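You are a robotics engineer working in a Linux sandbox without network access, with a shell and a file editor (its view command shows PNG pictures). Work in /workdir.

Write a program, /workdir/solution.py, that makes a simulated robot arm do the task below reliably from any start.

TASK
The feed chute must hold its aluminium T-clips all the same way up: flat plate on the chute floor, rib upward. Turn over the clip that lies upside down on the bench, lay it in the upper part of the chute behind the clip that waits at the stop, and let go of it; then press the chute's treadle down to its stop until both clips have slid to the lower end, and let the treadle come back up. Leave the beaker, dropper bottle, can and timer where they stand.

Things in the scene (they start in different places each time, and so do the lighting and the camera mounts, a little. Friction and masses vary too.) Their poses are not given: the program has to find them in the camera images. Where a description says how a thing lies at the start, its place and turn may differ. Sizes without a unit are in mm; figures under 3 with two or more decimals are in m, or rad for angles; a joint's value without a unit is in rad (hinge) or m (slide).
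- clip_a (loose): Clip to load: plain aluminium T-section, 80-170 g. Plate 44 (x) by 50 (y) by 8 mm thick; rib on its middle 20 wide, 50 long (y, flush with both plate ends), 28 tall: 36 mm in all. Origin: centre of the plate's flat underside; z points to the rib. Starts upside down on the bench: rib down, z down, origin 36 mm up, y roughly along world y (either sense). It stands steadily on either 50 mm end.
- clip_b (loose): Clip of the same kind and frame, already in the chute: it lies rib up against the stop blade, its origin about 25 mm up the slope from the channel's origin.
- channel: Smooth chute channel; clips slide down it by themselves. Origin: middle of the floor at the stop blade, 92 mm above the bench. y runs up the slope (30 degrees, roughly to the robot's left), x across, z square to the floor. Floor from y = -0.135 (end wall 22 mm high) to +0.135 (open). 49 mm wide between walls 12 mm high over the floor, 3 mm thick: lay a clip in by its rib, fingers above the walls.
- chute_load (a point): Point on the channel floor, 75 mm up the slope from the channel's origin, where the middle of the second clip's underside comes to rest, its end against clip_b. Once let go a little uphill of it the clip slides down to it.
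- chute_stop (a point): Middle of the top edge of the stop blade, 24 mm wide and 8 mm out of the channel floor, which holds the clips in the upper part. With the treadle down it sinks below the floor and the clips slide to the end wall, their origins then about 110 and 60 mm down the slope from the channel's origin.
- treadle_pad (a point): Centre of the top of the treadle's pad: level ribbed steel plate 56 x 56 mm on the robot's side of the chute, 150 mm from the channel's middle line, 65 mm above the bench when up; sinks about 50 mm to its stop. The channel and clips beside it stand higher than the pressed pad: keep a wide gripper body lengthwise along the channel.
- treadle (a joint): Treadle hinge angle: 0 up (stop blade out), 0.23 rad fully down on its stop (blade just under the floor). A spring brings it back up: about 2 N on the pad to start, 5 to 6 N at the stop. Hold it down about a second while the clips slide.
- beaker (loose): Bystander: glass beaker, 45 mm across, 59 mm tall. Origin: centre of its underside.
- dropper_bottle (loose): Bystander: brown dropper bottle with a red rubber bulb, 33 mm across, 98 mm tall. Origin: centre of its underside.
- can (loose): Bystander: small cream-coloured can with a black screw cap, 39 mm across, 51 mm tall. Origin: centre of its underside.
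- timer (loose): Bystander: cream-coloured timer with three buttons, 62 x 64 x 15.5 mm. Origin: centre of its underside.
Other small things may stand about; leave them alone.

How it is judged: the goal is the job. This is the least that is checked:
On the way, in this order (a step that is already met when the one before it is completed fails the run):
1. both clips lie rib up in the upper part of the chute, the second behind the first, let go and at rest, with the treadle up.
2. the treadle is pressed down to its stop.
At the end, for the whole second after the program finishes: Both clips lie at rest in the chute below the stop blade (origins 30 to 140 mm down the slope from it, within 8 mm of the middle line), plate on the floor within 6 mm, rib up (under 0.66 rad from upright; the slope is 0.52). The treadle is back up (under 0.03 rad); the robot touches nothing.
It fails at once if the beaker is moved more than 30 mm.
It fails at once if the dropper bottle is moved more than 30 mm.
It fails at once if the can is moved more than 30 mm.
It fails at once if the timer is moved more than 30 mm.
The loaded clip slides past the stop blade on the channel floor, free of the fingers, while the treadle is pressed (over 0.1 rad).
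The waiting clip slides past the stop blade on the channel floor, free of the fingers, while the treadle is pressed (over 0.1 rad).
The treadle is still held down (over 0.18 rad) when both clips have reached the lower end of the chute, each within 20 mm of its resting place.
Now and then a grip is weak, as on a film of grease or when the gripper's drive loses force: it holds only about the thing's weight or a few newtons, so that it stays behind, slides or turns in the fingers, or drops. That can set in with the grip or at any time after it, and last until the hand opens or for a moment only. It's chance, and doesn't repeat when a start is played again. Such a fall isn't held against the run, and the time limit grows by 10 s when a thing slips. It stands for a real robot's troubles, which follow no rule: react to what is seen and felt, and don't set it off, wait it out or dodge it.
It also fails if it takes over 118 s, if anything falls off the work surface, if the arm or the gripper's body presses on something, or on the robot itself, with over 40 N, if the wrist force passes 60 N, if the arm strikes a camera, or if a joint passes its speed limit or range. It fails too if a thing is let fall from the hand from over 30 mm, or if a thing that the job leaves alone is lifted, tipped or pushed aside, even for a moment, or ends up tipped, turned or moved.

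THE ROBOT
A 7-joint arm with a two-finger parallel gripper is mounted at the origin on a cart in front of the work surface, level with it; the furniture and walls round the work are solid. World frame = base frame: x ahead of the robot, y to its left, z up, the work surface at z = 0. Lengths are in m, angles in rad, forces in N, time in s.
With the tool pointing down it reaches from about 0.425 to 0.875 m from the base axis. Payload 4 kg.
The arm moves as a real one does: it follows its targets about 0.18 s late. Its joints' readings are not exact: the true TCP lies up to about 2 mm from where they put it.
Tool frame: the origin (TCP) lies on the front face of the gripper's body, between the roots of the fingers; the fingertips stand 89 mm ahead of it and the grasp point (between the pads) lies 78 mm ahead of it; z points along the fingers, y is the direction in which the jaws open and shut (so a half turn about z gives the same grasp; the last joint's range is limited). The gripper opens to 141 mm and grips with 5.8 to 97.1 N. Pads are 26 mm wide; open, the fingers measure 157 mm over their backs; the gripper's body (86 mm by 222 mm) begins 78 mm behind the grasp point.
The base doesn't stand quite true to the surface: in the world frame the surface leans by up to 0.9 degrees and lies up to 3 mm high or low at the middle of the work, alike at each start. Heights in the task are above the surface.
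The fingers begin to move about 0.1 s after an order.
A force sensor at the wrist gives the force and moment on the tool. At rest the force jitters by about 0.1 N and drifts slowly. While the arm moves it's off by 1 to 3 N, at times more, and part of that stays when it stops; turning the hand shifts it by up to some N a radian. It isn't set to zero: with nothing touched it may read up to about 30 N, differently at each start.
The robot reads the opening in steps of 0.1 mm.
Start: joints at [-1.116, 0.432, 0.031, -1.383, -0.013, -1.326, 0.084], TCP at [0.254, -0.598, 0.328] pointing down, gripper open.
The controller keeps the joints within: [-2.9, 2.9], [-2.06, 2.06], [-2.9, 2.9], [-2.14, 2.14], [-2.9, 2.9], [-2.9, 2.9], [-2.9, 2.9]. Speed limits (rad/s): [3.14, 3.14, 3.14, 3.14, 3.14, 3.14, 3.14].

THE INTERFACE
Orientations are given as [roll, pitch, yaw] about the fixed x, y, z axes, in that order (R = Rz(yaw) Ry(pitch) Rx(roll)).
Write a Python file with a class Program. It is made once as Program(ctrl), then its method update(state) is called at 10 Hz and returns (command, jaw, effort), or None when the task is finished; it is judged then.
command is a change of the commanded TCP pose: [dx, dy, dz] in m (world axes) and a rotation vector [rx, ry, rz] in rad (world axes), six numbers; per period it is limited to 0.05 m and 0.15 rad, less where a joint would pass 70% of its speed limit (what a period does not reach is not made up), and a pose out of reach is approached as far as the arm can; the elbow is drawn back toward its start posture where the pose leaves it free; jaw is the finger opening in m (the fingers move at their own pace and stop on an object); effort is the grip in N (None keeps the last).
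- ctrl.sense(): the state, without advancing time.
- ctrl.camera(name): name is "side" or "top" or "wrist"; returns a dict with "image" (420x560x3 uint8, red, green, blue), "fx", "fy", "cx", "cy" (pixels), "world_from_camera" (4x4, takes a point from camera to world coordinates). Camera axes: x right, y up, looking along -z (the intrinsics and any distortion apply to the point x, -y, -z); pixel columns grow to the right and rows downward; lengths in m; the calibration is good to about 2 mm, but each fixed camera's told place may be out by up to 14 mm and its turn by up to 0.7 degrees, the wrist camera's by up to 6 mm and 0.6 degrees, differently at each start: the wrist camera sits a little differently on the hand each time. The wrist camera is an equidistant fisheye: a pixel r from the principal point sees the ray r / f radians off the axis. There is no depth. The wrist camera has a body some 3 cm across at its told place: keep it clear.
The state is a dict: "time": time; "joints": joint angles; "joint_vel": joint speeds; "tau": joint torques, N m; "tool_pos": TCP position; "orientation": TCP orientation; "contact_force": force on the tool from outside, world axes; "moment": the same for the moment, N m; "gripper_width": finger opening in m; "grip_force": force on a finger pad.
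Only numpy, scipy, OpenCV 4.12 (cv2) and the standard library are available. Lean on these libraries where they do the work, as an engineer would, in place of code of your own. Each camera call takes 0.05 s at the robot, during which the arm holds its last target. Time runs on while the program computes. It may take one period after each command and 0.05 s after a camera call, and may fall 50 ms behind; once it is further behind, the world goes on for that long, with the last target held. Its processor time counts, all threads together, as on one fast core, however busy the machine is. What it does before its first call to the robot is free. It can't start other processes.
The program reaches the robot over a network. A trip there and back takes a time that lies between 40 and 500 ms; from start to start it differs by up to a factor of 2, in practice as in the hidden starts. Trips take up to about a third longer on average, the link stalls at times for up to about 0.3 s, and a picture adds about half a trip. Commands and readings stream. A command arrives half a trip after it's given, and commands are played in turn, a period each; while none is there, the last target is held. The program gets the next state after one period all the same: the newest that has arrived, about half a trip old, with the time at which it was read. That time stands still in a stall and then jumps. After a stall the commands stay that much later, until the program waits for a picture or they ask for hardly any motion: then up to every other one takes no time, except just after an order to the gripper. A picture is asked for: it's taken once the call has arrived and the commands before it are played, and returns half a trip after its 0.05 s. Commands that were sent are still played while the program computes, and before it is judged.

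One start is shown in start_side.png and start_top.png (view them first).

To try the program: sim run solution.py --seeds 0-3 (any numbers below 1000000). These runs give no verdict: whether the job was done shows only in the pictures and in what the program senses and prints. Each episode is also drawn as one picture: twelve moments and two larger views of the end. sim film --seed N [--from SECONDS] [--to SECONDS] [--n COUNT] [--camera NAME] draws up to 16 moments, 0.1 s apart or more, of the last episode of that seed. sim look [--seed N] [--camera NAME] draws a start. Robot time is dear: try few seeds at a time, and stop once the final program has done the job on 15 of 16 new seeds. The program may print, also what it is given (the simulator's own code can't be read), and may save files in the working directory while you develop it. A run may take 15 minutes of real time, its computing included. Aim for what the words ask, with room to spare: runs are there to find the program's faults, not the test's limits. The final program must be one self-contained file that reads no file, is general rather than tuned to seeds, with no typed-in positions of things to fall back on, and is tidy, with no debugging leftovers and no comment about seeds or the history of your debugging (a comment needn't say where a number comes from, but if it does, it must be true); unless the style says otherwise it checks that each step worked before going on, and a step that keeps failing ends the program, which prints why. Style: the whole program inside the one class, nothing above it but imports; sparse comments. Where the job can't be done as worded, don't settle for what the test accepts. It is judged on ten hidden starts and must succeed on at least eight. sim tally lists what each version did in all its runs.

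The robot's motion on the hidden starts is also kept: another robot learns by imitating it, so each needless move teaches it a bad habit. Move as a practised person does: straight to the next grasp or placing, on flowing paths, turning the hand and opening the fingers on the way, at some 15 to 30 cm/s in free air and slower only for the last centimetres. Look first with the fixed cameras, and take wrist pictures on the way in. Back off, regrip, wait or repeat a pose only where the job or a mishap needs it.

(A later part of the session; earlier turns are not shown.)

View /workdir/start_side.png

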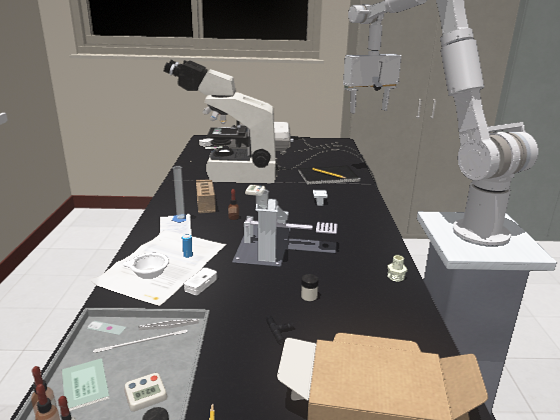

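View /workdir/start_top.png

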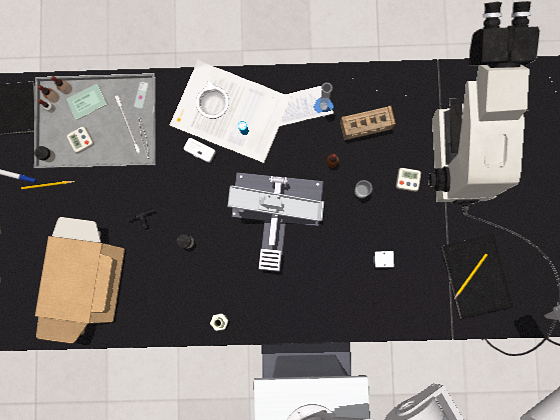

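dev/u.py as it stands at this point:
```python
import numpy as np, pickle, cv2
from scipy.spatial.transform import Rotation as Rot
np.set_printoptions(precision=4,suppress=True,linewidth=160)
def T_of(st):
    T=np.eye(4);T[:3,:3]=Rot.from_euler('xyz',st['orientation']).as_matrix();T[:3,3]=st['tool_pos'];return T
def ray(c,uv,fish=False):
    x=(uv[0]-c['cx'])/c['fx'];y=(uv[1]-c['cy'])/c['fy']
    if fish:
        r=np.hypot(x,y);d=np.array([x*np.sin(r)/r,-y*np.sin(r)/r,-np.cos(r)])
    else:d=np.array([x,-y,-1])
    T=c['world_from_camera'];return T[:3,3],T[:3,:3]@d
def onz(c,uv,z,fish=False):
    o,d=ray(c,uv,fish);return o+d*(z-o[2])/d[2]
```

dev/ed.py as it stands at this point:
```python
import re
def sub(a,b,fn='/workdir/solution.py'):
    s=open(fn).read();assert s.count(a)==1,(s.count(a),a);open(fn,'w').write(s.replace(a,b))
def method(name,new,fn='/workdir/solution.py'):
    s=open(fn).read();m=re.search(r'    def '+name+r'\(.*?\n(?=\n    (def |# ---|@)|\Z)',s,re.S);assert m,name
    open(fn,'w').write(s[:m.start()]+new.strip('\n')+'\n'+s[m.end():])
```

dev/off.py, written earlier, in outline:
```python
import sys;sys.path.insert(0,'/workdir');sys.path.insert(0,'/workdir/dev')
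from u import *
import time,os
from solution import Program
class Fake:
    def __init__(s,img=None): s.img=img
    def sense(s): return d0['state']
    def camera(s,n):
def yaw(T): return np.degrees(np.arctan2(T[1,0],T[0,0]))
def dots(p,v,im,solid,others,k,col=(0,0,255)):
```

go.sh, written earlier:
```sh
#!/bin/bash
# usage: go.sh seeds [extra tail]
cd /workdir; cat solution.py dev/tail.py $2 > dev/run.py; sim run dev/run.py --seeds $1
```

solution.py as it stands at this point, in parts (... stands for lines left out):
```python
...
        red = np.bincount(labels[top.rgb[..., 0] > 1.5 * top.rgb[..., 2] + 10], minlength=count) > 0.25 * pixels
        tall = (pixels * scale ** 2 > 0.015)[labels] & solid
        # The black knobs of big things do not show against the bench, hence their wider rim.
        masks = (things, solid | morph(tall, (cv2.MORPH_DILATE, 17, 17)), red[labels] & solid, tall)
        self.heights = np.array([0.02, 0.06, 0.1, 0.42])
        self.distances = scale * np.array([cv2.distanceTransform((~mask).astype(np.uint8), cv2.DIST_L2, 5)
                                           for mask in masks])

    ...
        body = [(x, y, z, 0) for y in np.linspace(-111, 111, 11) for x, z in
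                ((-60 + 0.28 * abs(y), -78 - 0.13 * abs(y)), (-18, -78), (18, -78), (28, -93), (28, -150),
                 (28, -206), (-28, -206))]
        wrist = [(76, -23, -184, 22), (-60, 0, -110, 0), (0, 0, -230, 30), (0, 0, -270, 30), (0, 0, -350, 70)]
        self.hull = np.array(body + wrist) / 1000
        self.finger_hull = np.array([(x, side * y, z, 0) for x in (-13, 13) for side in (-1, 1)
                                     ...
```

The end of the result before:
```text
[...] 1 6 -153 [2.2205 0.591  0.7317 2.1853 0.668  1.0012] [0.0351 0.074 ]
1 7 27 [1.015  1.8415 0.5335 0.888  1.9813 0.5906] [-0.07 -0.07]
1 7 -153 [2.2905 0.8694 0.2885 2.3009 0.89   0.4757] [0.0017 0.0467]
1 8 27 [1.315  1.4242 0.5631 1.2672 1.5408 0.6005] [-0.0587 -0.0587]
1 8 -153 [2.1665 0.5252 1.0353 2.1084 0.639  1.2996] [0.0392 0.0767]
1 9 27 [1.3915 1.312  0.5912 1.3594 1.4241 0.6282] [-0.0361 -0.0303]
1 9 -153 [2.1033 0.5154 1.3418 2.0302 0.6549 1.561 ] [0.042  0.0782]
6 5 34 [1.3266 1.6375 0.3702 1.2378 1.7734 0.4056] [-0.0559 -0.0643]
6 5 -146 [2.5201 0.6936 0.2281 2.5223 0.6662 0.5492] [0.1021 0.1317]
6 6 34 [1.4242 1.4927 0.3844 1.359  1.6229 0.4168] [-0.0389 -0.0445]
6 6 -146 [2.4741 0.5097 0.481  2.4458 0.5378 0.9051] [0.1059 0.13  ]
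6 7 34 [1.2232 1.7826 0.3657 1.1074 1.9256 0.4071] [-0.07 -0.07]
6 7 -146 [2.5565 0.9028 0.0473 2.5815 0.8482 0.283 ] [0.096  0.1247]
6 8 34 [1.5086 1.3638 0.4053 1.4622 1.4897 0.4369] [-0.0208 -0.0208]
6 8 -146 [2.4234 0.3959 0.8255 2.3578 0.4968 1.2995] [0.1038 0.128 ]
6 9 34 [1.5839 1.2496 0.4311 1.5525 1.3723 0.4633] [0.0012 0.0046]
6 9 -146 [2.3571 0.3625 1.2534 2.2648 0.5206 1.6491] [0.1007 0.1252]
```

```bash
cd /workdir/dev; python3 -c "
from u import *
d=pickle.load(open('p0.pkl','rb'))
def proj(c,P):
    T=c['world_from_camera'];q=(np.array(P)-T[:3,3])@T[:3,:3];return np.array([c['cx']+c['fx']*q[0]/-q[2],c['cy']-c['fy']*q[1]/-q[2]])
s=cv2.resize(d['side']['image'][50:200,140:320,::-1],None,fx=5,fy=5,interpolation=cv2.INTER_CUBIC)
for x in np.arange(.6,1.01,.05):
    for z in np.arange(0,.46,.05):
        q=(proj(d['side'],(x,-.44,z))-[140,50])*5+2;cv2.circle(s,tuple(q.astype(int)),3,(0,0,255),-1)
        if abs(x-.6)<.01:cv2.putText(s,'%.2f'%z,tuple(q.astype(int)+[8,4]),0,.5,(0,255,255))
        if z==0:cv2.putText(s,'%.2f'%x,tuple(q.astype(int)+[-14,20]),0,.5,(0,255,255))
t=cv2.resize(d['top']['image'][80:230,410:560,::-1],None,fx=5,fy=5,interpolation=cv2.INTER_CUBIC)
for x in np.arange(.6,1.01,.05):
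    for y in np.arange(-.6,-.3,.05):
        q=(proj(d['top'],(x,y,0))-[410,80])*5+2;cv2.circle(t,tuple(q.astype(int)),3,(0,0,255),-1);cv2.putText(t,'%.2f,%.2f'%(x,y),tuple(q.astype(int)+[3,14]),0,.35,(0,200,255))
cv2.imwrite('t.png',np.hstack([s,t]))
"
```

View /workdir/dev/t.png

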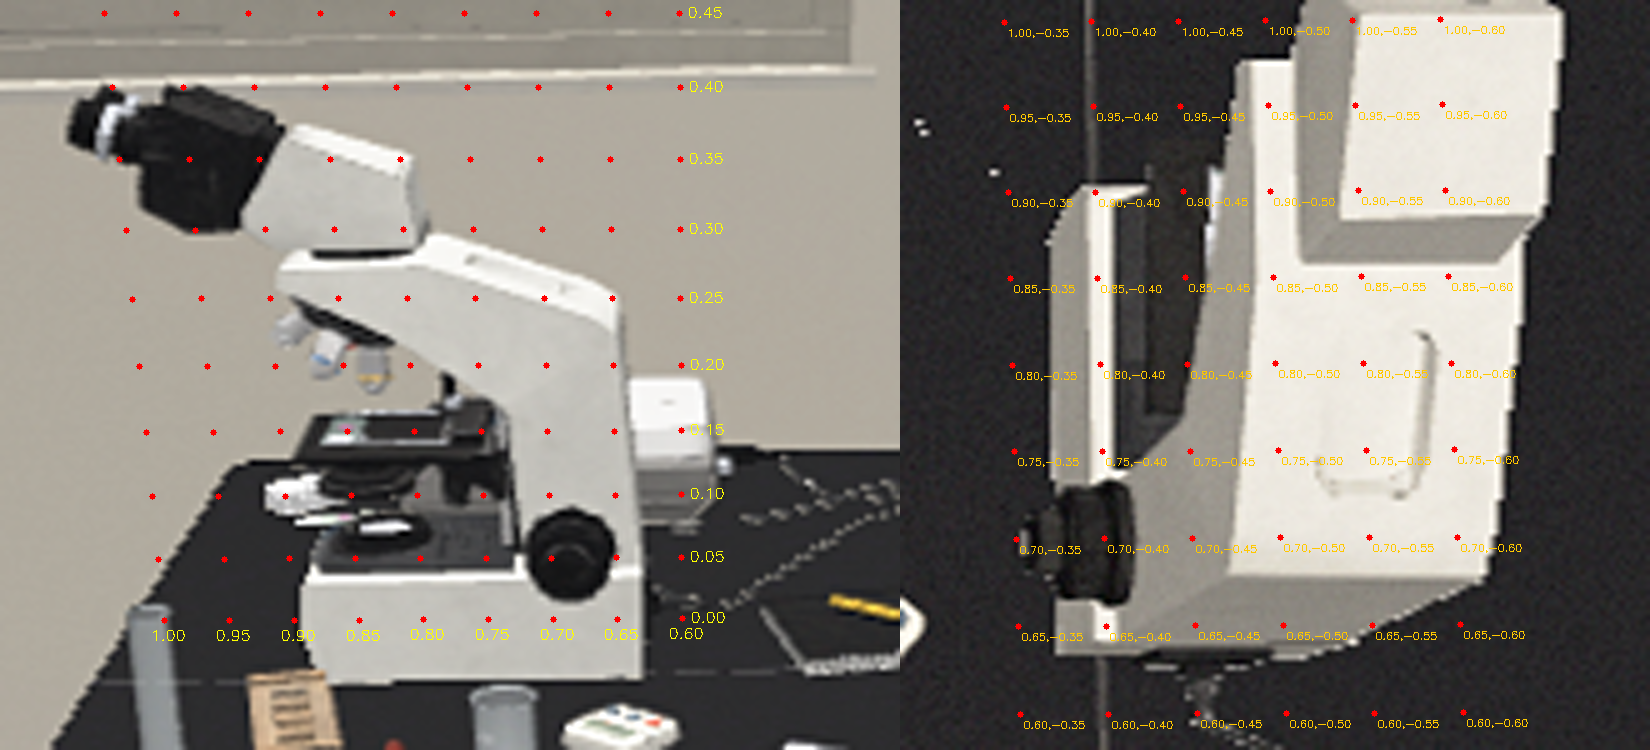

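```bash
cd /workdir; cat > dev/e3.py <<'E'
from ed import *
sub('''        masks = (things, solid | morph(tall, (cv2.MORPH_DILATE, 17, 17)), red[labels] & solid, tall)
        self.heights = np.array([0.02, 0.06, 0.1, 0.42])
''','''        masks = (things, solid | morph(tall, (cv2.MORPH_DILATE, 17, 17)), red[labels] & solid, tall,
                 morph(tall, (cv2.MORPH_ERODE, 41, 41)))
        self.heights = np.array([0.02, 0.06, 0.1, 0.29, 0.42])
''')
sub("(0, 0, -350, 70)","(0, 0, -350, 65)")
E
cd dev; python3 e3.py; cd ..; export OMP_NUM_THREADS=1; python3 dev/off.py 0 12 | cut -d' ' -f1,12-; dev/go.sh 0
```

```text
0 -26.8 1.00 g 5 -27 room 0.020 site [ 0.0063 -0.0175] -27 [0.0298 0.0301] pad [ True] t 0.23 0.01 0.03
1 ] 26.5 0.98 g 11 27 room 0.062 site [-0.0054  0.0273] 71 [0.0286 0.    ] pad [False] t 0.23 0.01 0.11
2 -10.2 1.00 g 6 -10 room 0.027 site [-0.0287 -0.0491] -8 [0.0438 0.0336] pad [ True] t 0.26 0.01 0.09
3 ] -8.2 0.94 g 5 -8 room 0.064 site [0.0077 0.012 ] -28 [0.0597 0.0679] pad [False] t 0.22 0.00 0.01
4 -0.1591] 11.8 0.94 g 6 -168 room 0.033 site [-0.0842 -0.0366] -24 [0.0379 0.0398] pad [ True] t 0.22 0.01 0.30
5 -26.1 0.91 g 5 -26 room 0.026 site [0.0342 0.0434] -19 [0.0413 0.0387] pad [False] t 0.28 0.00 0.01
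6 34.3 0.93 g 9 34 room 0.027 site [-0.0058 -0.0533] 131 [0.0327 0.05  ] pad [ True] t 0.23 0.01 0.26
7 -0.2245] -18.8 0.94 g 5 -19 room 0.011 site [-0.055   0.0731] -20 [0.031  0.0429] pad [ True] t 0.22 0.01 0.05
8 -26.5 0.91 g 5 -26 room 0.054 site [0.0092 0.0107] -38 [0.0544 0.0508] pad [ True] t 0.24 0.00 0.01
9 ] -42.0 0.92 g 5 -42 room 0.028 site [-0.0296  0.0748] -10 [0.0541 0.0393] pad [ True] t 0.26 0.00 0.02
10 -0.1822] -33.6 0.91 g 5 -34 room 0.041 site [0.0385 0.0111] -37 [0.0423 0.0362] pad [ True] t 0.25 0.00 0.02
11 -14.8 1.00 g 8 -15 room 0.024 site [-0.0808 -0.0872] -42 [0.0407 0.0359] pad [ True] t 0.27 0.01 0.29
seed 0: ran (24.95 s, 0.24 s of it while the program computed)
  peaks (forces smoothed over 0.04 s; joint_speed as a share of its limit): {'wrist_N': 24.53, 'joint_speed': 0.52}
  printed:
    Stopped: the treadle has not come back up
    rec 0
seed 0 drawn, picture: /workdir/pics/film_3_0.png
1 run
```

View /workdir/pics/film_3_0.png

```bash
cd /workdir/dev; cat > tr.py <<'E'
from off import *
def load(n): return pickle.load(open(f'/workdir/dev/rec/{n:03d}.pkl','rb'))
def trace(n,a=0,b=1e9):
    r=load(n);f0=r['log'][0]['st']['contact_force'];pics={p['tick'] for p in r['pics']}
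    for i,l in enumerate(r['log']):
        st=l['st']
        if not a<=st['time']<=b: continue
        g=(T_of(st)@[0,0,.078,1])[:3]
        print('%3d %.2f'%(i,st['time']),'P' if i in pics else ' ','g',np.round(g*1000,1),'err',np.round((g-l['hand'][:3,3])*1000,1),'F',np.round(st['contact_force']-f0,1),'w %.1f gf %.1f'%(st['gripper_width']*1000,st['grip_force']),l['where'],'cpu %.2f'%l['cpu'] if l['cpu']>.03 else '')
if __name__=='__main__': trace(int(sys.argv[1]),*map(float,sys.argv[2:]))
E
cat > sh.py <<'E'
from tr import *
def sheet(n,k=2,box=(110,450,40,330)):
    r=load(n);ims=[];pics=r['pics'];p=Program(Fake())
    for i,pc in enumerate(pics):
        if pc['name']!='wrist' or i<2: continue
        after=pics[i+1]['before'] if i+1<len(pics) else {**pc['before'],**r['end']}
        p.ctrl=type('C',(),dict(camera=lambda s,n:pc['cam'],sense=lambda s:pc['state']))();p.mounts=after['mounts'];v=p.look('wrist')
        im=cv2.resize(v.rgb[...,::-1],None,fx=k,fy=k,interpolation=cv2.INTER_CUBIC);G=p.gripper_in(v)
        ch=p.put(after['chute'],p.chute_parts);dots(p,v,im,ch,G,k)
        dots(p,v,im,G[:5],G[5:],k,(0,200,0))
        if pc['before'].get('held') is not None: dots(p,v,im,p.put(v.hand@pc['before']['held'],p.clip),G,k,(255,80,0))
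        im=im[box[2]*k:box[3]*k,box[0]*k:box[1]*k].copy();cv2.putText(im,f"{n}.{i} {pc['state']['time']:.1f} "+pc['stack'][-3],(4,16),0,.55,(0,255,255));ims.append(im)
    return ims
def grid(ims,c,fn='/workdir/dev/t.png'):
    ims=ims+[np.zeros_like(ims[0])]*(-len(ims)%c);cv2.imwrite(fn,np.vstack([np.hstack(ims[i:i+c]) for i in range(0,len(ims),c)]))
if __name__=='__main__': grid(sum([sheet(int(a)) for a in sys.argv[1:]],[]),3)
E
python3 sh.py 0; python3 tr.py 0 3.5
```

View /workdir/dev/t.png

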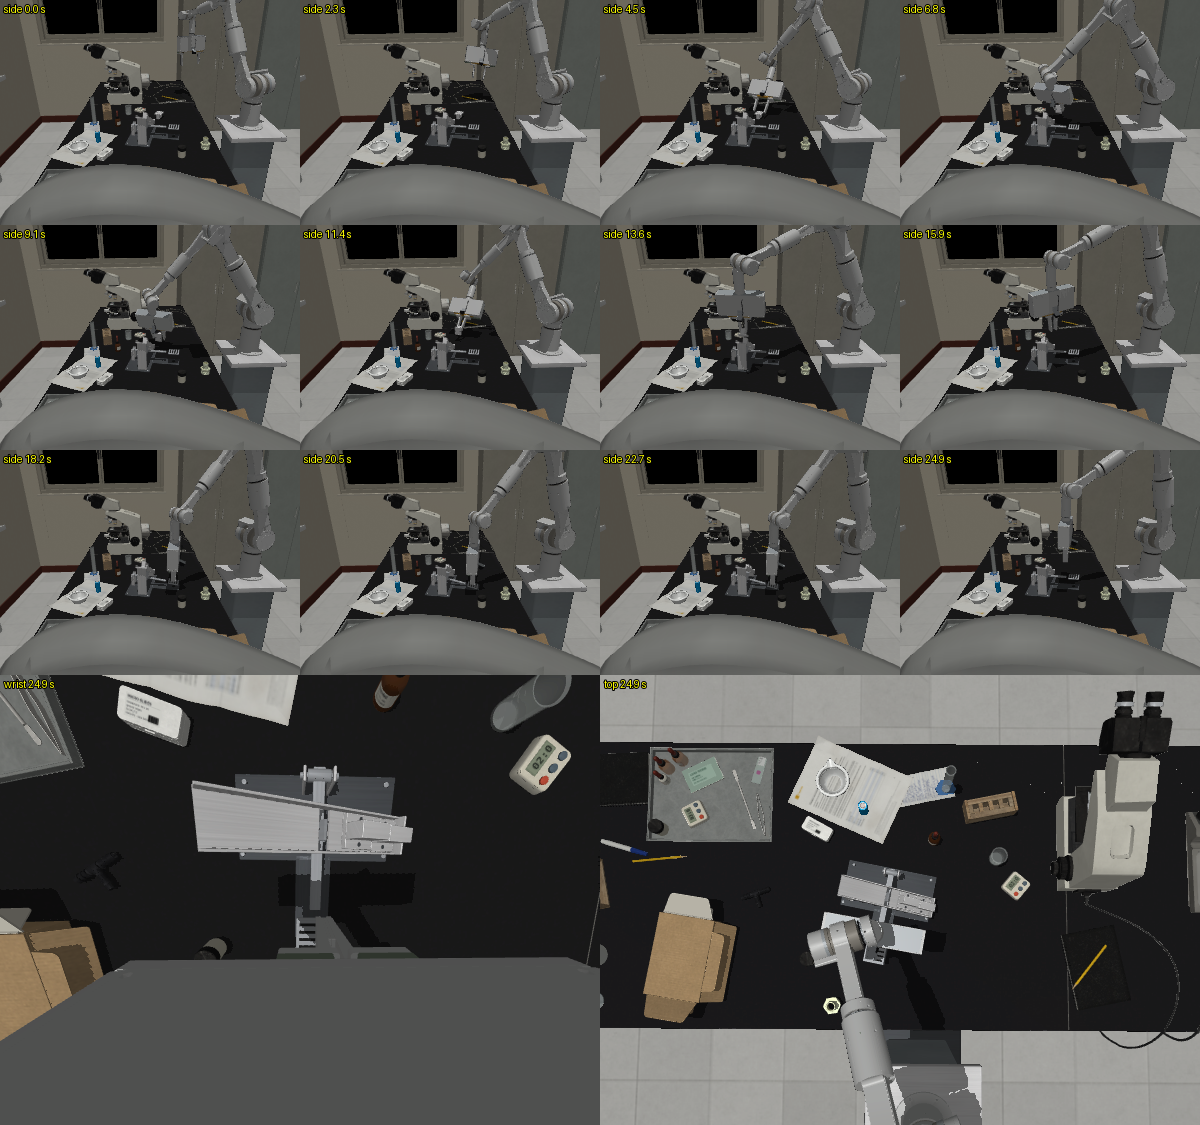

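```text
 25 3.67   g [ 513.1 -154.5  100.5] err [-0.3 -2.8 12.4] F [ 0.6 -0.1  0.2] w 66.0 gf 0.0 fetch/move 
 26 3.77   g [ 512.6 -156.1   99.4] err [-0.5 -6.3 24.4] F [ 0.5 -0.6  0.4] w 66.0 gf 0.0 fetch/move 
 27 3.86   g [ 512.7 -156.8   99.1] err [ -1.7 -10.3  38.2] F [ 0.4 -0.6  0.9] w 66.0 gf 0.0 fetch/move 
 28 3.97   g [ 512.7 -156.2   97.2] err [ -3.  -12.6  46.9] F [ 0.3 -0.5  0.8] w 66.0 gf 0.0 fetch/move 
 29 4.06   g [ 513.  -154.5   93.1] err [ -3.8 -13.1  50.9] F [ 0.4 -0.6  1.7] w 66.0 gf 0.0 fetch/move 
 30 4.16   g [ 513.1 -151.9   84.2] err [ -4.5 -12.2  48.3] F [ 0.4 -1.6  0.8] w 66.0 gf 0.0 fetch/move 
 31 4.28   g [ 513.7 -148.1   70.1] err [-4.5 -9.6 38.9] F [ 0.6 -0.6  0.8] w 66.0 gf 0.0 fetch/move 
 32 4.38   g [ 514.7 -144.7   58.3] err [-3.9 -7.1 30.2] F [0.  0.  0.3] w 66.0 gf 0.0 fetch/move 
 33 4.48   g [ 516.  -141.3   47.9] err [-2.6 -3.6 19.7] F [ 0.3 -0.2 -0. ] w 66.0 gf 0.0 fetch/close/wait 
 34 4.58   g [ 516.9 -139.6   41. ] err [-1.7 -2.  12.8] F [ 0.5 -0.3  0. ] w 66.0 gf 0.0 fetch/close/wait 
 35 4.67   g [ 517.4 -138.8   35.5] err [-1.2 -1.2  7.3] F [ 0.4 -0.9 -0. ] w 66.0 gf 0.0 fetch/close/wait 
 36 4.78   g [ 518.  -137.9   30.9] err [-0.7 -0.2  2.7] F [ 0.3 -0.7  0.2] w 66.0 gf 0.0 fetch/close/wait 
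 37 4.84   g [ 518.1 -137.5   29.4] err [-0.5  0.2  1.2] F [ 0.4 -0.3  0.4] w 61.2 gf 0.0 fetch/close/wait 
 38 4.97   g [ 518.4 -137.1   28.3] err [-0.3  0.6 -4.2] F [-1.2 -0.9  1.2] w 43.8 gf 13.9 fetch/travel/move cpu 0.03
 39 5.07   g [ 518.5 -137.    28.2] err [ -0.2   0.9 -13.5] F [-0.4 -0.8  2. ] w 43.8 gf 20.0 fetch/travel/move 
 40 5.17   g [ 518.5 -137.    28.3] err [ -0.4   1.7 -24.4] F [-0.4 -0.7  2.7] w 43.8 gf 20.0 fetch/travel/move 
 41 5.28   g [ 518.5 -137.    28.3] err [ -0.7   3.  -31.9] F [-0.2 -0.5  2.8] w 43.8 gf 20.0 fetch/travel/move 
 42 5.37   g [ 518.5 -137.1   28.3] err [ -1.    4.4 -36.8] F [ 0.3 -0.4  2.4] w 43.8 gf 20.0 fetch/travel/move 
 43 5.43   g [ 518.  -137.6   29.3] err [ -2.    5.4 -38.5] F [-0.1  0.4 -2.3] w 43.8 gf 20.0 fetch/travel/move 
 44 5.58   g [ 516.  -141.7   39.5] err [ -4.3   2.8 -29.6] F [-0.9 -0.6 -1. ] w 43.8 gf 20.0 fetch/travel/move 
 45 5.67   g [ 516.4 -141.6   47.5] err [ -4.3   4.4 -22. ] F [ 0.8 -0.5 -0.4] w 43.8 gf 20.0 fetch/travel/move 
 46 5.76   g [ 516.  -142.2   53.5] err [ -5.1   5.3 -15.7] F [ 0.3 -1.2 -0.9] w 43.8 gf 20.0 fetch/travel/move 
 47 5.86   g [ 515.2 -142.4   58.1] err [ -6.3   6.6 -10.5] F [ 0.4 -0.7 -0.9] w 43.8 gf 20.0 fetch/travel/move 
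 48 5.93   g [ 514.1 -142.5   60. ] err [-7.7  8.  -7.7] F [ 1.  -0.4 -0.3] w 43.8 gf 20.0 fetch/travel/move 
 49 6.08   g [ 513.9 -140.    61.6] err [-8.2 12.1 -5. ] F [ 0.2 -0.4 -1.2] w 43.8 gf 20.0 fetch/travel/move 
 50 6.17   g [ 515.3 -137.1   62.7] err [-7.3 16.5 -2.3] F [ 0.7  1.8 -1.5] w 43.8 gf 20.0 fetch/travel/move 
 51 6.28   g [ 515.6 -139.7   64.3] err [-7.4 15.4  1.4] F [-0.3 -0.7 -1. ] w 43.8 gf 20.0 fetch/travel/move 
 52 6.37   g [ 517.5 -141.4   63.7] err [-5.7 14.8  3.5] F [ 1.6 -1.  -2.1] w 43.8 gf 20.0 fetch/travel/move 
 53 6.47   g [ 518.1 -142.9   62.4] err [-5.4 14.2  5.2] F [-0.  -0.1 -1.1] w 43.8 gf 20.0 fetch/travel/move 
 54 6.58   g [ 518.6 -144.5   60.7] err [-5.  13.2  7.3] F [-0.1 -0.5 -1.3] w 43.8 gf 20.0 fetch/travel/move 
 55 6.67   g [ 519.2 -146.    58.9] err [-4.5 11.8  8.7] F [ 1.1 -0.5 -1.4] w 43.8 gf 20.0 fetch/travel/move 
 56 6.76 P g [ 519.8 -147.1   56.6] err [-3.7 10.8  9.2] F [ 0.4 -0.3 -1.3] w 43.8 gf 20.0 fetch/move 
 57 7.24   g [ 522.5 -155.2   48.5] err [-1.   2.8  6.3] F [ 0.6 -0.3 -2.2] w 43.8 gf 20.0 fetch/move 
 58 7.36   g [ 522.8 -156.8   49.2] err [-0.6  1.3 11.2] F [ 0.5 -0.6 -1.9] w 43.8 gf 20.0 fetch/move 
 59 7.46   g [ 523.  -157.4   49.3] err [-0.4  0.8 14.4] F [ 0.5 -0.5 -1.7] w 43.8 gf 20.0 fetch/move 
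 60 7.57   g [ 522.9 -157.7   48.4] err [-0.5  0.4 15.9] F [ 0.1 -0.2 -1.4] w 43.8 gf 20.0 fetch/move 
 61 7.64   g [ 523.8 -158.5   46.2] err [ 0.4 -0.3 15.7] F [ 0.4 -0.5 -1.8] w 43.8 gf 20.0 fetch/move 
 62 7.75   g [ 524.2 -158.7   42. ] err [ 0.8 -0.5 12.8] F [ 0.1 -0.4 -1.9] w 43.8 gf 20.0 fetch/move 
 63 7.85   g [ 523.8 -158.4   38.3] err [ 0.4 -0.2  9.1] F [ 0.6 -0.5 -1.7] w 43.8 gf 20.0 fetch/move 
 64 7.96   g [ 523.5 -158.2   34.8] err [ 0.1 -0.1  5.6] F [ 0.2 -0.5 -1.8] w 43.8 gf 20.0 fetch/move 
 65 8.06   g [ 523.2 -158.2   32.2] err [-0.2 -0.   3. ] F [ 0.5 -0.4 -2. ] w 43.8 gf 20.0 fetch/release/wait 
 66 8.15   g [ 523.1 -158.2   30.4] err [-0.3 -0.   1.3] F [ 0.2 -0.5 -1.8] w 43.8 gf 20.0 fetch/release/wait 
 67 8.26   g [ 523.  -158.2   29.3] err [-0.2  0.3  0.1] F [ 0.6 -0.6 -1.7] w 43.8 gf 20.0 fetch/move 
 68 8.36   g [ 523.  -158.2   29. ] err [ 0.1  1.  -0.4] F [ 0.3 -0.8 -1.6] w 43.8 gf 20.0 fetch/move 
 69 8.45   g [ 523.2 -158.5   29. ] err [ 0.8  1.7 -0.5] F [ 0.4 -0.6  0.2] w 49.7 gf 0.0 fetch/move 
 70 8.50   g [ 523.2 -158.5   28.8] err [ 1.5  3.1 -0.8] F [ 0.6 -0.5 -0.4] w 55.9 gf 0.0 fetch/move 
 71 8.62   g [ 522.6 -158.5   27.5] err [ 1.7  4.7 -2.3] F [ 0.5 -0.9 -0.9] w 65.0 gf 0.0 fetch/move 
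 72 8.74   g [ 522.3 -158.9   26.6] err [ 2.2  5.9 -3.4] F [ 0.8 -0.3 -0.4] w 65.9 gf 0.0 fetch/move 
 73 8.85   g [ 521.9 -159.4   26.9] err [ 2.7  7.  -3.3] F [ 0.4 -0.  -0.7] w 66.0 gf 0.0 fetch/move 
 74 8.95   g [ 521.2 -160.4   26.8] err [ 2.8  7.7 -3.7] F [-0.2 -0.5 -0.6] w 66.0 gf 0.0 fetch/move 
 75 9.07   g [ 519.8 -162.    26.5] err [ 2.2  7.8 -4.1] F [ 0.2 -0.4 -0. ] w 66.0 gf 0.0 fetch/move 
 76 9.16   g [ 518.4 -163.5   26.4] err [ 1.7  7.9 -4.5] F [ 0.9 -0.1  0.1] w 66.0 gf 0.0 fetch/move 
 77 9.24   g [ 517.3 -164.7   26.4] err [ 1.4  8.3 -4.7] F [ 0.6 -0.2 -0.3] w 66.0 gf 0.0 fetch/move 
 78 9.36   g [ 515.8 -166.3   26.4] err [ 0.7  8.3 -4.9] F [0.6 0.2 0.2] w 66.0 gf 0.0 fetch/move 
 79 9.45   g [ 514.7 -167.6   26.5] err [ 0.5  8.6 -5. ] F [ 0.6 -0.1  0.6] w 66.0 gf 0.0 fetch/move 
 80 9.53   g [ 513.8 -168.9   26.6] err [ 0.3  8.8 -5.1] F [ 0.6 -0.1 -0.1] w 66.0 gf 0.0 fetch/move 
 81 9.66   g [ 512.5 -171.3   26.7] err [-0.5  7.4 -5.1] F [ 1.  -0.8  0.5] w 66.0 gf 0.0 fetch/move 
 82 9.75   g [ 512.5 -173.8   28.5] err [-0.2  5.5 -3.4] F [ 1.8 -1.   1.8] w 66.0 gf 0.0 fetch/move 
 83 9.82   g [ 509.1 -175.3   27.8] err [-3.5  4.3 -4.1] F [0.6 0.4 0.1] w 66.0 gf 0.0 fetch/move 
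 84 9.96   g [ 505.8 -181.6   27.5] err [-6.8 -2.  -4.5] F [ 0.2  0.1 -0.3] w 66.0 gf 0.0 fetch/close/wait 
 85 10.03   g [ 504.5 -185.8   27.4] err [-8.  -6.2 -4.6] F [-0.7 -1.9 -1. ] w 66.0 gf 0.0 fetch/close/wait 
 86 10.15   g [ 504.9 -186.2   28.3] err [-7.6 -6.6 -3.6] F [ 0.5 -0.1 -0.1] w 66.0 gf 0.0 fetch/close/wait 
 87 10.26   g [ 505.  -187.3   28.9] err [-7.5 -7.6 -3.1] F [-0.1 -0.6 -0.1] w 66.0 gf 0.0 fetch/close/wait 
 88 10.36   g [ 506.4 -186.4   29.8] err [-6.2 -6.8 -2.2] F [ 0.1 -1.3  0.2] w 59.3 gf 0.0 fetch/close/wait 
 89 10.43   g [ 508.3 -184.2   30.8] err [-4.2 -4.6 -1.2] F [ 0.7 -0.4  0.3] w 49.5 gf 0.0 fetch/close/wait 
 90 10.56   g [ 510.6 -181.8   31.5] err [-2.  -2.1 -0.4] F [ 0.3 -0.6  0.5] w 31.9 gf 0.0 fetch/close/wait 
 91 10.66   g [ 511.9 -179.8   32. ] err [-0.7 -0.2 -6. ] F [ 0.6 -1.2  1.2] w 19.9 gf 19.8 load/travel/move 
 92 10.72   g [ 512.4 -179.1   31.9] err [ -0.4   0.  -17.6] F [ 0.3 -1.1  0.8] w 19.9 gf 19.8 load/travel/move 
 93 10.85   g [ 512.7 -178.4   31.9] err [ -0.6  -1.2 -34.9] F [ 0.1 -0.9  1.5] w 19.9 gf 19.8 load/travel/move 
 94 10.96   g [ 512.6 -178.4   31.9] err [ -2.2  -5.8 -57.4] F [ 0.7 -0.3  0.6] w 19.9 gf 19.8 load/travel/move 
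 95 11.06   g [ 511.9 -177.9   32.2] err [ -5.6 -13.8 -81.6] F [ 0.9 -0.6 -2.3] w 19.9 gf 19.8 load/travel/move 
 96 11.15   g [ 511.1 -177.6   37.6] err [-10.  -25.  -98.3] F [-0.  -0.2 -2.5] w 19.9 gf 19.8 load/travel/move 
 97 11.26   g [ 511.5 -178.8   51.5] err [ -14.1  -40.4 -103.8] F [ 0.2 -0.9 -1.9] w 19.9 gf 19.8 load/travel/move 
 98 11.34   g [ 512.9 -177.7   66.6] err [ -17.9  -55.7 -105.4] F [ 0.4 -0.8 -1.8] w 19.9 gf 19.8 load/travel/move 
 99 11.43   g [ 514.5 -173.8   84.1] err [ -22.   -69.7 -102. ] F [ 0.3 -2.1 -2.8] w 19.9 gf 19.8 load/travel/move 
100 11.56   g [ 518.1 -163.2  114.2] err [-24.4 -78.2 -83.9] F [-0.3 -1.4 -0.7] w 19.9 gf 19.8 load/travel/move 
101 11.64   g [ 521.3 -153.6  132.1] err [-27.6 -88.4 -75.9] F [ 0.3 -1.6  0.5] w 19.9 gf 19.8 load/travel/move 
102 11.76   g [ 525.5 -136.1  154.7] err [-29.8 -91.3 -61.5] F [ 0.2 -1.1 -0.1] w 19.9 gf 19.8 load/travel/move 
103 11.86   g [ 530.1 -119.3  170.9] err [-31.8 -95.3 -52.1] F [-0.6 -1.4 -0.3] w 19.9 gf 19.8 load/travel/move 
104 11.91   g [ 532.7 -110.5  178.1] err [ -36.  -107.6  -50.5] F [ 0.9 -0.9 -0.2] w 19.9 gf 19.8 load/travel/move 
105 12.04   g [539.7 -85.7 194.3] err [ -35.6 -103.9  -39.2] F [ 0.1 -1.  -1.3] w 19.9 gf 19.8 load/travel/move 
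106 12.15   g [545.9 -63.8 205. ] err [ -36.2 -103.3  -32.7] F [ 1.3 -1.  -1.1] w 19.9 gf 19.8 load/travel/move 
107 12.26   g [551.1 -39.6 213.7] err [ -37.8 -100.5  -27.1] F [ 0.9  1.2 -2. ] w 19.9 gf 19.8 load/travel/move 
108 12.35   g [557.7 -20.9 220. ] err [ -38.  -103.4  -22.5] F [ 1.1  0.2 -1.3] w 19.9 gf 19.8 load/travel/move 
109 12.43   g [562.2  -5.5 225.1] err [ -40.4 -109.5  -16.8] F [-0.3 -0.4 -2. ] w 19.9 gf 19.8 load/travel/move 
110 12.52   g [568.3  14.5 231.7] err [ -40.9 -110.6   -5.6] F [ 0.2  1.  -1.1] w 19.9 gf 19.8 load/travel/move 
111 12.64   g [576.4  41.1 237.5] err [ -37.9 -100.     9.9] F [ 0.2  0.2 -0.9] w 19.9 gf 19.8 load/travel/move 
112 12.73   g [582.2  59.7 240.5] err [-34.7 -89.5  25.7] F [ 0.  -0.6 -0.8] w 19.9 gf 19.8 load/travel/move 
113 12.85   g [590.   83.  242.5] err [-27.6 -68.4  38.1] F [-0.2 -0.6 -0.9] w 19.9 gf 19.8 load/travel/move 
114 12.96   g [598.1 106.3 241.5] err [-19.6 -45.3  41.9] F [-0.  -0.6  0.1] w 19.9 gf 19.8 load/travel/move 
115 13.06 P g [605.2 128.1 236.3] err [-11.8 -24.8  40. ] F [ 0.8 -0.2 -0.3] w 19.9 gf 19.8 load/move cpu 0.06
116 13.54   g [615.7 152.6 200.9] err [-0.4 -3.  12.2] F [ 0.3  0.1 -1.7] w 19.9 gf 19.8 load/move 
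117 13.62   g [616.4 152.  200.2] err [-0.  -6.1 17.8] F [ 0.2 -0.3 -1.7] w 19.9 gf 19.8 load/move 
118 13.75   g [617.2 151.7 199.3] err [ 0.4 -8.5 21.6] F [ 0.1 -0.3 -1.3] w 19.9 gf 19.8 load/move 
119 13.82   g [618.3 152.3 198.3] err [ 1.1 -9.5 24. ] F [-0.2 -0.6 -1.2] w 19.9 gf 19.8 load/move 
120 13.94   g [618.7 154.5 193.3] err [ 1.3 -8.5 21.6] F [-0.2 -0.3 -1.2] w 19.9 gf 19.8 load/move 
121 14.04   g [617.6 157.  186.7] err [ 0.1 -6.9 16.9] F [ 0.1  0.2 -1.6] w 19.9 gf 19.8 load/move 
122 14.11   g [617.2 158.5 182.7] err [-0.4 -6.1 14.4] F [ 0.4  0.  -1.5] w 19.9 gf 19.8 load/move 
123 14.23   g [617.  160.4 177.8] err [-0.6 -4.2  9.4] F [ 0.2 -0.2 -1.4] w 19.9 gf 19.8 load/move 
124 14.34   g [617.  161.8 174.3] err [-0.6 -2.8  5.9] F [ 0.3 -0.2 -1.4] w 19.9 gf 19.8 load/move 
125 14.44   g [616.8 162.9 171.5] err [-0.8 -1.7  3.1] F [ 0.5 -0.1 -1.8] w 19.9 gf 19.8 load/release/wait 
126 14.52   g [616.5 163.5 169.7] err [-1.1 -1.1  1.3] F [ 0.3  0.  -1.4] w 19.9 gf 19.8 load/release/wait 
127 14.64   g [615.8 163.9 167.5] err [-1.4  1.5 -4.8] F [ 0.4 -0.3 -1.8] w 19.9 gf 19.8 load/travel/move 
128 14.74   g [615.5 163.9 166.8] err [ -0.1   6.7 -13.9] F [ 0.2 -0.3 -1.9] w 19.9 gf 19.8 load/travel/move 
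129 14.84   g [616.4 164.1 167.5] err [  4.9  15.  -25.4] F [ 0.3 -0.3 -0.1] w 25.8 gf 0.0 load/travel/move 
130 14.94   g [616.8 164.3 167.9] err [ 12.9  23.5 -34.6] F [ 0.4 -0.4 -0.3] w 32.9 gf 0.0 load/travel/move 
131 15.04   g [617.  164.  168.8] err [ 21.7  28.9 -37.6] F [ 0.2  0.  -0.2] w 33.9 gf 0.0 load/travel/move 
132 15.15   g [616.2 161.4 170.9] err [ 29.1  29.9 -35.7] F [ 0.   0.6 -1.8] w 34.0 gf 0.0 load/travel/move 
133 15.24   g [614.5 157.3 179.2] err [ 35.6  28.4 -25.6] F [ 0.7  0.7 -1.2] w 34.0 gf 0.0 load/travel/move 
134 15.32   g [612.9 152.5 189.2] err [ 41.9  25.3 -12.5] F [ 0.3  0.8 -0.4] w 34.0 gf 0.0 load/travel/move 
135 15.43   g [606.4 143.1 198.6] err [43.4 17.   1. ] F [ 1.  -0.5  0.8] w 34.0 gf 0.0 load/travel/move 
136 15.51   g [600.  136.9 203.1] err [44.8 11.6 10.3] F [ 0.5 -0.5  0.3] w 34.0 gf 0.0 load/travel/move 
137 15.64   g [589.2 130.9 205.1] err [41.8  6.3 17.4] F [ 1.  -0.7  0.1] w 34.0 gf 0.0 load/travel/move 
138 15.74   g [581.  128.6 203.8] err [41.4  4.6 21.1] F [ 1.1 -0.1  0.5] w 34.0 gf 0.0 load/travel/move 
139 15.82   g [574.8 127.8 201.9] err [43.1  4.4 24.1] F [0.2 0.4 0.2] w 30.9 gf 0.0 load/travel/move 
140 15.94   g [565.  126.  197.2] err [41.   3.3 24.5] F [ 0.1  0.2 -0.1] w 15.1 gf 0.0 load/travel/move 
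141 16.03   g [557.7 125.2 193. ] err [41.2  3.1 25.1] F [ 0.4 -0.1  0.3] w 3.4 gf 0.0 load/travel/move 
142 16.13   g [549.9 124.5 188.2] err [39.3  2.9 24.1] F [ 0.1 -0.  -0.4] w 0.5 gf 0.0 load/travel/move 
143 16.24   g [541.5 123.8 182.9] err [35.1  2.5 21.4] F [ 0.1 -0.4 -0.3] w 0.5 gf 0.0 load/travel/move 
144 16.33   g [534.3 123.1 178.4] err [30.5  2.1 18.6] F [ 0.  -0.1  0. ] w 0.5 gf 0.0 load/travel/move 
145 16.40   g [529.2 122.7 175.1] err [26.3  1.8 15.9] F [-1.3 -0.6  0.3] w 0.5 gf 0.0 load/travel/move 
146 16.53 P g [519.5 121.8 169. ] err [20.2  0.2 13.8] F [-1.   0.3  0.3] w 0.5 gf 0.0 work_treadle/press/move 
147 17.00   g [504.4 121.1 159.5] err [12.2 -1.7 12.4] F [-0.7 -0.3  0.1] w 0.5 gf 0.0 work_treadle/press/move 
148 17.09   g [503.7 121.  159.2] err [22.2 -3.9 25.1] F [-0.6 -0.2  0.4] w 0.5 gf 0.0 work_treadle/press/move 
149 17.18   g [503.2 121.  158.9] err [35.4 -6.4 43.2] F [-0.6 -0.2  0.4] w 0.5 gf 0.0 work_treadle/press/move 
150 17.28   g [501.5 121.2 157.1] err [43.1 -7.9 61.6] F [-0.3 -0.1  0.6] w 0.5 gf 0.0 work_treadle/press/move 
151 17.38   g [497.6 121.9 152.8] err [39.3 -7.2 74.2] F [-0.2 -0.5  0.3] w 0.5 gf 0.0 work_treadle/press/move 
152 17.51   g [487.1 124.  140.2] err [28.5 -5.1 74.1] F [-0.2 -0.1  0.2] w 0.5 gf 0.0 work_treadle/press/move 
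153 17.58   g [478.8 125.7 129.8] err [19.5 -3.3 73. ] F [-0.6  0.1 -0.1] w 0.5 gf 0.0 work_treadle/press/move 
154 17.69   g [467.1 127.9 112.8] err [ 7.  -0.9 62.9] F [-1.7  0.5  0.1] w 0.5 gf 0.0 work_treadle/press/move 
155 17.82   g [459.2 129.   91.3] err [-1.5  0.3 46.5] F [-1.1 -0.4 -0.2] w 0.5 gf 0.0 work_treadle/press/move 
156 17.90   g [457.7 129.5  79. ] err [-3.5  0.8 38. ] F [-0.9  0.4 -0.6] w 0.5 gf 0.0 work_treadle/press/move 
157 18.01   g [457.5 129.6  66.4] err [-4.   1.  28.2] F [-2.9  0.6  2.6] w 0.5 gf 1.5 work_treadle/press/move 
158 18.11   g [457.9 129.6  56.9] err [-3.9  1.  20.8] F [-3.9  1.1  3.2] w 0.5 gf 1.9 work_treadle/press/move 
159 18.21   g [458.6 129.5  49.6] err [-3.2  0.9 13.5] F [-5.2  1.8  3.4] w 0.5 gf 2.2 work_treadle/press/wait 
160 18.30   g [459.3 129.3  44.6] err [-2.6  0.8  8.5] F [-4.8  2.5  4.2] w 0.5 gf 2.4 work_treadle/press/wait 
161 18.38   g [460.  129.1  41.6] err [-1.8  0.6  5.5] F [-3.7  2.1  4.7] w 0.5 gf 2.5 work_treadle/press/wait 
162 18.51   g [461.1 128.7  37.8] err [-0.7  0.1  1.7] F [-2.9  2.   4.8] w 0.5 gf 2.6 work_treadle/press/wait 
163 18.60   g [461.4 128.4  36.5] err [-0.5 -0.2  0.4] F [-2.3  1.9  5.4] w 0.5 gf 2.7 work_treadle/press/wait 
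164 18.67   g [461.4 128.3  36. ] err [-0.4 -0.2 -0.2] F [-1.9  1.9  5.1] w 0.5 gf 2.7 work_treadle/press 
165 18.78   g [461.5 128.4  35.4] err [-0.4 -0.2 -0.3] F [-1.9  2.1  5.4] w 0.5 gf 2.7 work_treadle/press 
166 18.91   g [461.5 128.3  35.4] err [-0.5 -0.2  0. ] F [-1.7  2.   5.3] w 0.5 gf 2.7 work_treadle/press 
167 19.00   g [461.5 128.3  35.3] err [-0.5 -0.2  0.4] F [-2.   1.8  5.3] w 0.5 gf 2.7 work_treadle/press 
168 19.09   g [461.5 128.3  35.3] err [-0.6 -0.2  0.8] F [-1.9  1.8  5.2] w 0.5 gf 2.7 work_treadle/press 
169 19.20   g [461.5 128.4  35.3] err [-0.7 -0.1  1.2] F [-1.8  1.9  5.4] w 0.5 gf 2.7 work_treadle/press 
170 19.31   g [461.6 128.3  35. ] err [-0.7 -0.1  1.3] F [-1.9  2.   5.3] w 0.5 gf 2.7 work_treadle/press 
171 19.39   g [461.6 128.3  34.7] err [-0.8 -0.1  1.4] F [-1.9  2.1  5.4] w 0.5 gf 2.7 work_treadle/press 
172 19.49   g [461.7 128.3  34.3] err [-0.8 -0.1  1.4] F [-1.7  1.8  5.4] w 0.5 gf 2.7 work_treadle/press 
173 19.57   g [461.7 128.3  34. ] err [-0.8 -0.1  1.5] F [-1.7  2.1  5.4] w 0.5 gf 2.8 work_treadle/press 
174 19.72   g [461.8 128.3  33.4] err [-0.8 -0.1  1.3] F [-2.   2.1  5.8] w 0.5 gf 2.8 work_treadle/press 
175 19.81   g [461.9 128.3  33. ] err [-0.8 -0.1  1.4] F [-1.7  2.1  5.5] w 0.5 gf 2.8 work_treadle/press 
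176 19.89   g [462.  128.3  32.7] err [-0.9 -0.1  1.4] F [-2.   2.1  5.6] w 0.5 gf 2.8 work_treadle/press 
177 19.97   g [462.  128.3  32.4] err [-0.9 -0.1  1.5] F [-1.8  2.   5.8] w 0.5 gf 2.8 work_treadle/press 
178 20.08   g [462.1 128.3  31.9] err [-0.9 -0.1  1.5] F [-2.   2.2  5.6] w 0.5 gf 2.8 work_treadle/press 
179 20.20   g [462.2 128.3  31.5] err [-0.9 -0.1  1.4] F [-1.8  2.1  5.8] w 0.5 gf 2.9 work_treadle/press 
180 20.31   g [462.3 128.2  31. ] err [-0.9 -0.1  1.4] F [-2.   2.4  5.7] w 0.5 gf 2.9 work_treadle/press 
181 20.41   g [462.3 128.2  30.6] err [-0.9 -0.1  1.4] F [-2.   2.4  5.8] w 0.5 gf 2.9 work_treadle/press 
182 20.49   g [462.4 128.2  30.3] err [-1.  -0.1  1.5] F [-2.   2.1  5.6] w 0.5 gf 2.9 work_treadle/press 
183 20.55   g [462.5 128.2  30.1] err [-1.  -0.1  1.7] F [-1.9  2.1  5.7] w 0.5 gf 2.9 work_treadle/press 
184 20.71   g [462.5 128.2  29.5] err [-1.  -0.   1.5] F [-1.8  2.5  6.5] w 0.5 gf 3.4 work_treadle/press 
185 20.80   g [462.6 128.2  29.3] err [-1.1 -0.   1.7] F [-1.9  2.4  8.2] w 0.5 gf 4.1 work_treadle/press 
186 20.90   g [462.6 128.2  29.2] err [-1.1 -0.   2. ] F [-2.5  2.5 10. ] w 0.5 gf 5.1 work_treadle/press 
187 20.99   g [462.7 128.2  29. ] err [-1.2 -0.   2.2] F [-3.3  2.6 12. ] w 0.5 gf 6.1 work_treadle/press 
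188 21.10   g [462.7 128.2  28.8] err [-1.1 -0.   2. ] F [-4.   2.7 14.4] w 0.5 gf 7.3 work_treadle/press/wait 
189 21.21   g [462.7 128.2  28.6] err [-1.1 -0.   1.8] F [-4.8  2.6 16.5] w 0.5 gf 8.5 work_treadle/press/wait 
190 21.31   g [462.8 128.2  28.4] err [-1.1 -0.   1.6] F [-5.6  2.7 18.5] w 0.5 gf 9.6 work_treadle/press/wait 
191 21.41   g [462.8 128.2  28.2] err [-1.  -0.   1.4] F [-6.4  3.  21. ] w 0.5 gf 10.7 work_treadle/press/wait 
192 21.51   g [462.9 128.2  28.1] err [-1.  -0.   1.3] F [-6.8  2.9 22.3] w 0.5 gf 11.5 work_treadle/press/wait 
193 21.58   g [462.9 128.2  28. ] err [-1.  -0.   1.2] F [-6.9  2.8 22.6] w 0.5 gf 11.8 work_treadle/press/wait 
194 21.70   g [462.9 128.2  28. ] err [-1.  -0.   1.2] F [-7.1  2.7 22.9] w 0.5 gf 11.9 work_treadle/press/wait 
195 21.77   g [462.9 128.2  28. ] err [-1.  -0.   1.2] F [-6.9  2.9 23.1] w 0.5 gf 11.9 work_treadle/press/wait 
196 21.92   g [462.9 128.2  28. ] err [-1.   0.   1.2] F [-7.3  2.8 23.4] w 0.5 gf 12.0 work_treadle/press/wait 
197 21.98   g [462.9 128.2  28. ] err [-1.  -0.   1.2] F [-7.3  2.8 23.3] w 0.5 gf 12.0 work_treadle/press/wait 
198 22.11   g [462.9 128.2  28. ] err [-0.4 -0.1 -2.5] F [-7.3  2.7 23.3] w 0.5 gf 12.1 work_treadle/press/move 
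199 22.15   g [462.9 128.2  28. ] err [  0.9  -0.3 -11.3] F [-7.5  2.9 23.3] w 0.5 gf 12.1 work_treadle/press/move 
200 22.15   g [462.9 128.2  28. ] err [  2.7  -0.6 -25.4] F [-7.5  2.9 23.3] w 0.5 gf 12.1 work_treadle/press/move 
201 22.38   g [462.9 128.2  28. ] err [  4.1  -0.9 -44.8] F [-7.5  2.6 23.5] w 0.5 gf 12.2 work_treadle/press/move 
202 22.51   g [462.9 128.2  28. ] err [ -2.9   0.4 -68. ] F [-7.6  2.9 23.5] w 0.5 gf 12.2 work_treadle/press/move 
203 22.61   g [462.9 128.2  28.1] err [-14.6   2.6 -89.7] F [-7.3  2.6 21.7] w 0.5 gf 11.4 work_treadle/press/move 
204 22.70   g [462.5 128.2  29.8] err [ -25.1    4.5 -105.2] F [-1.7  2.4  5.2] w 0.5 gf 2.9 work_treadle/press/move 
205 22.81   g [461.2 128.4  37.5] err [ -34.2    6.1 -109.9] F [-1.9  2.2  3.7] w 0.5 gf 2.5 work_treadle/press/move 
206 22.90   g [459.6 128.6  50. ] err [ -40.8    7.2 -105.4] F [-1.7  2.   3.4] w 0.5 gf 2.0 work_treadle/press/move 
207 22.99   g [458.8 128.6  66.2] err [-44.    7.7 -93. ] F [-4.1  2.6  2. ] w 0.5 gf 1.4 work_treadle/press/move 
208 23.07 P g [462.2 127.8  82.7] err [-40.7   6.8 -76.5] F [-2.4 -0.3  0.4] w 0.5 gf 0.0 end
```

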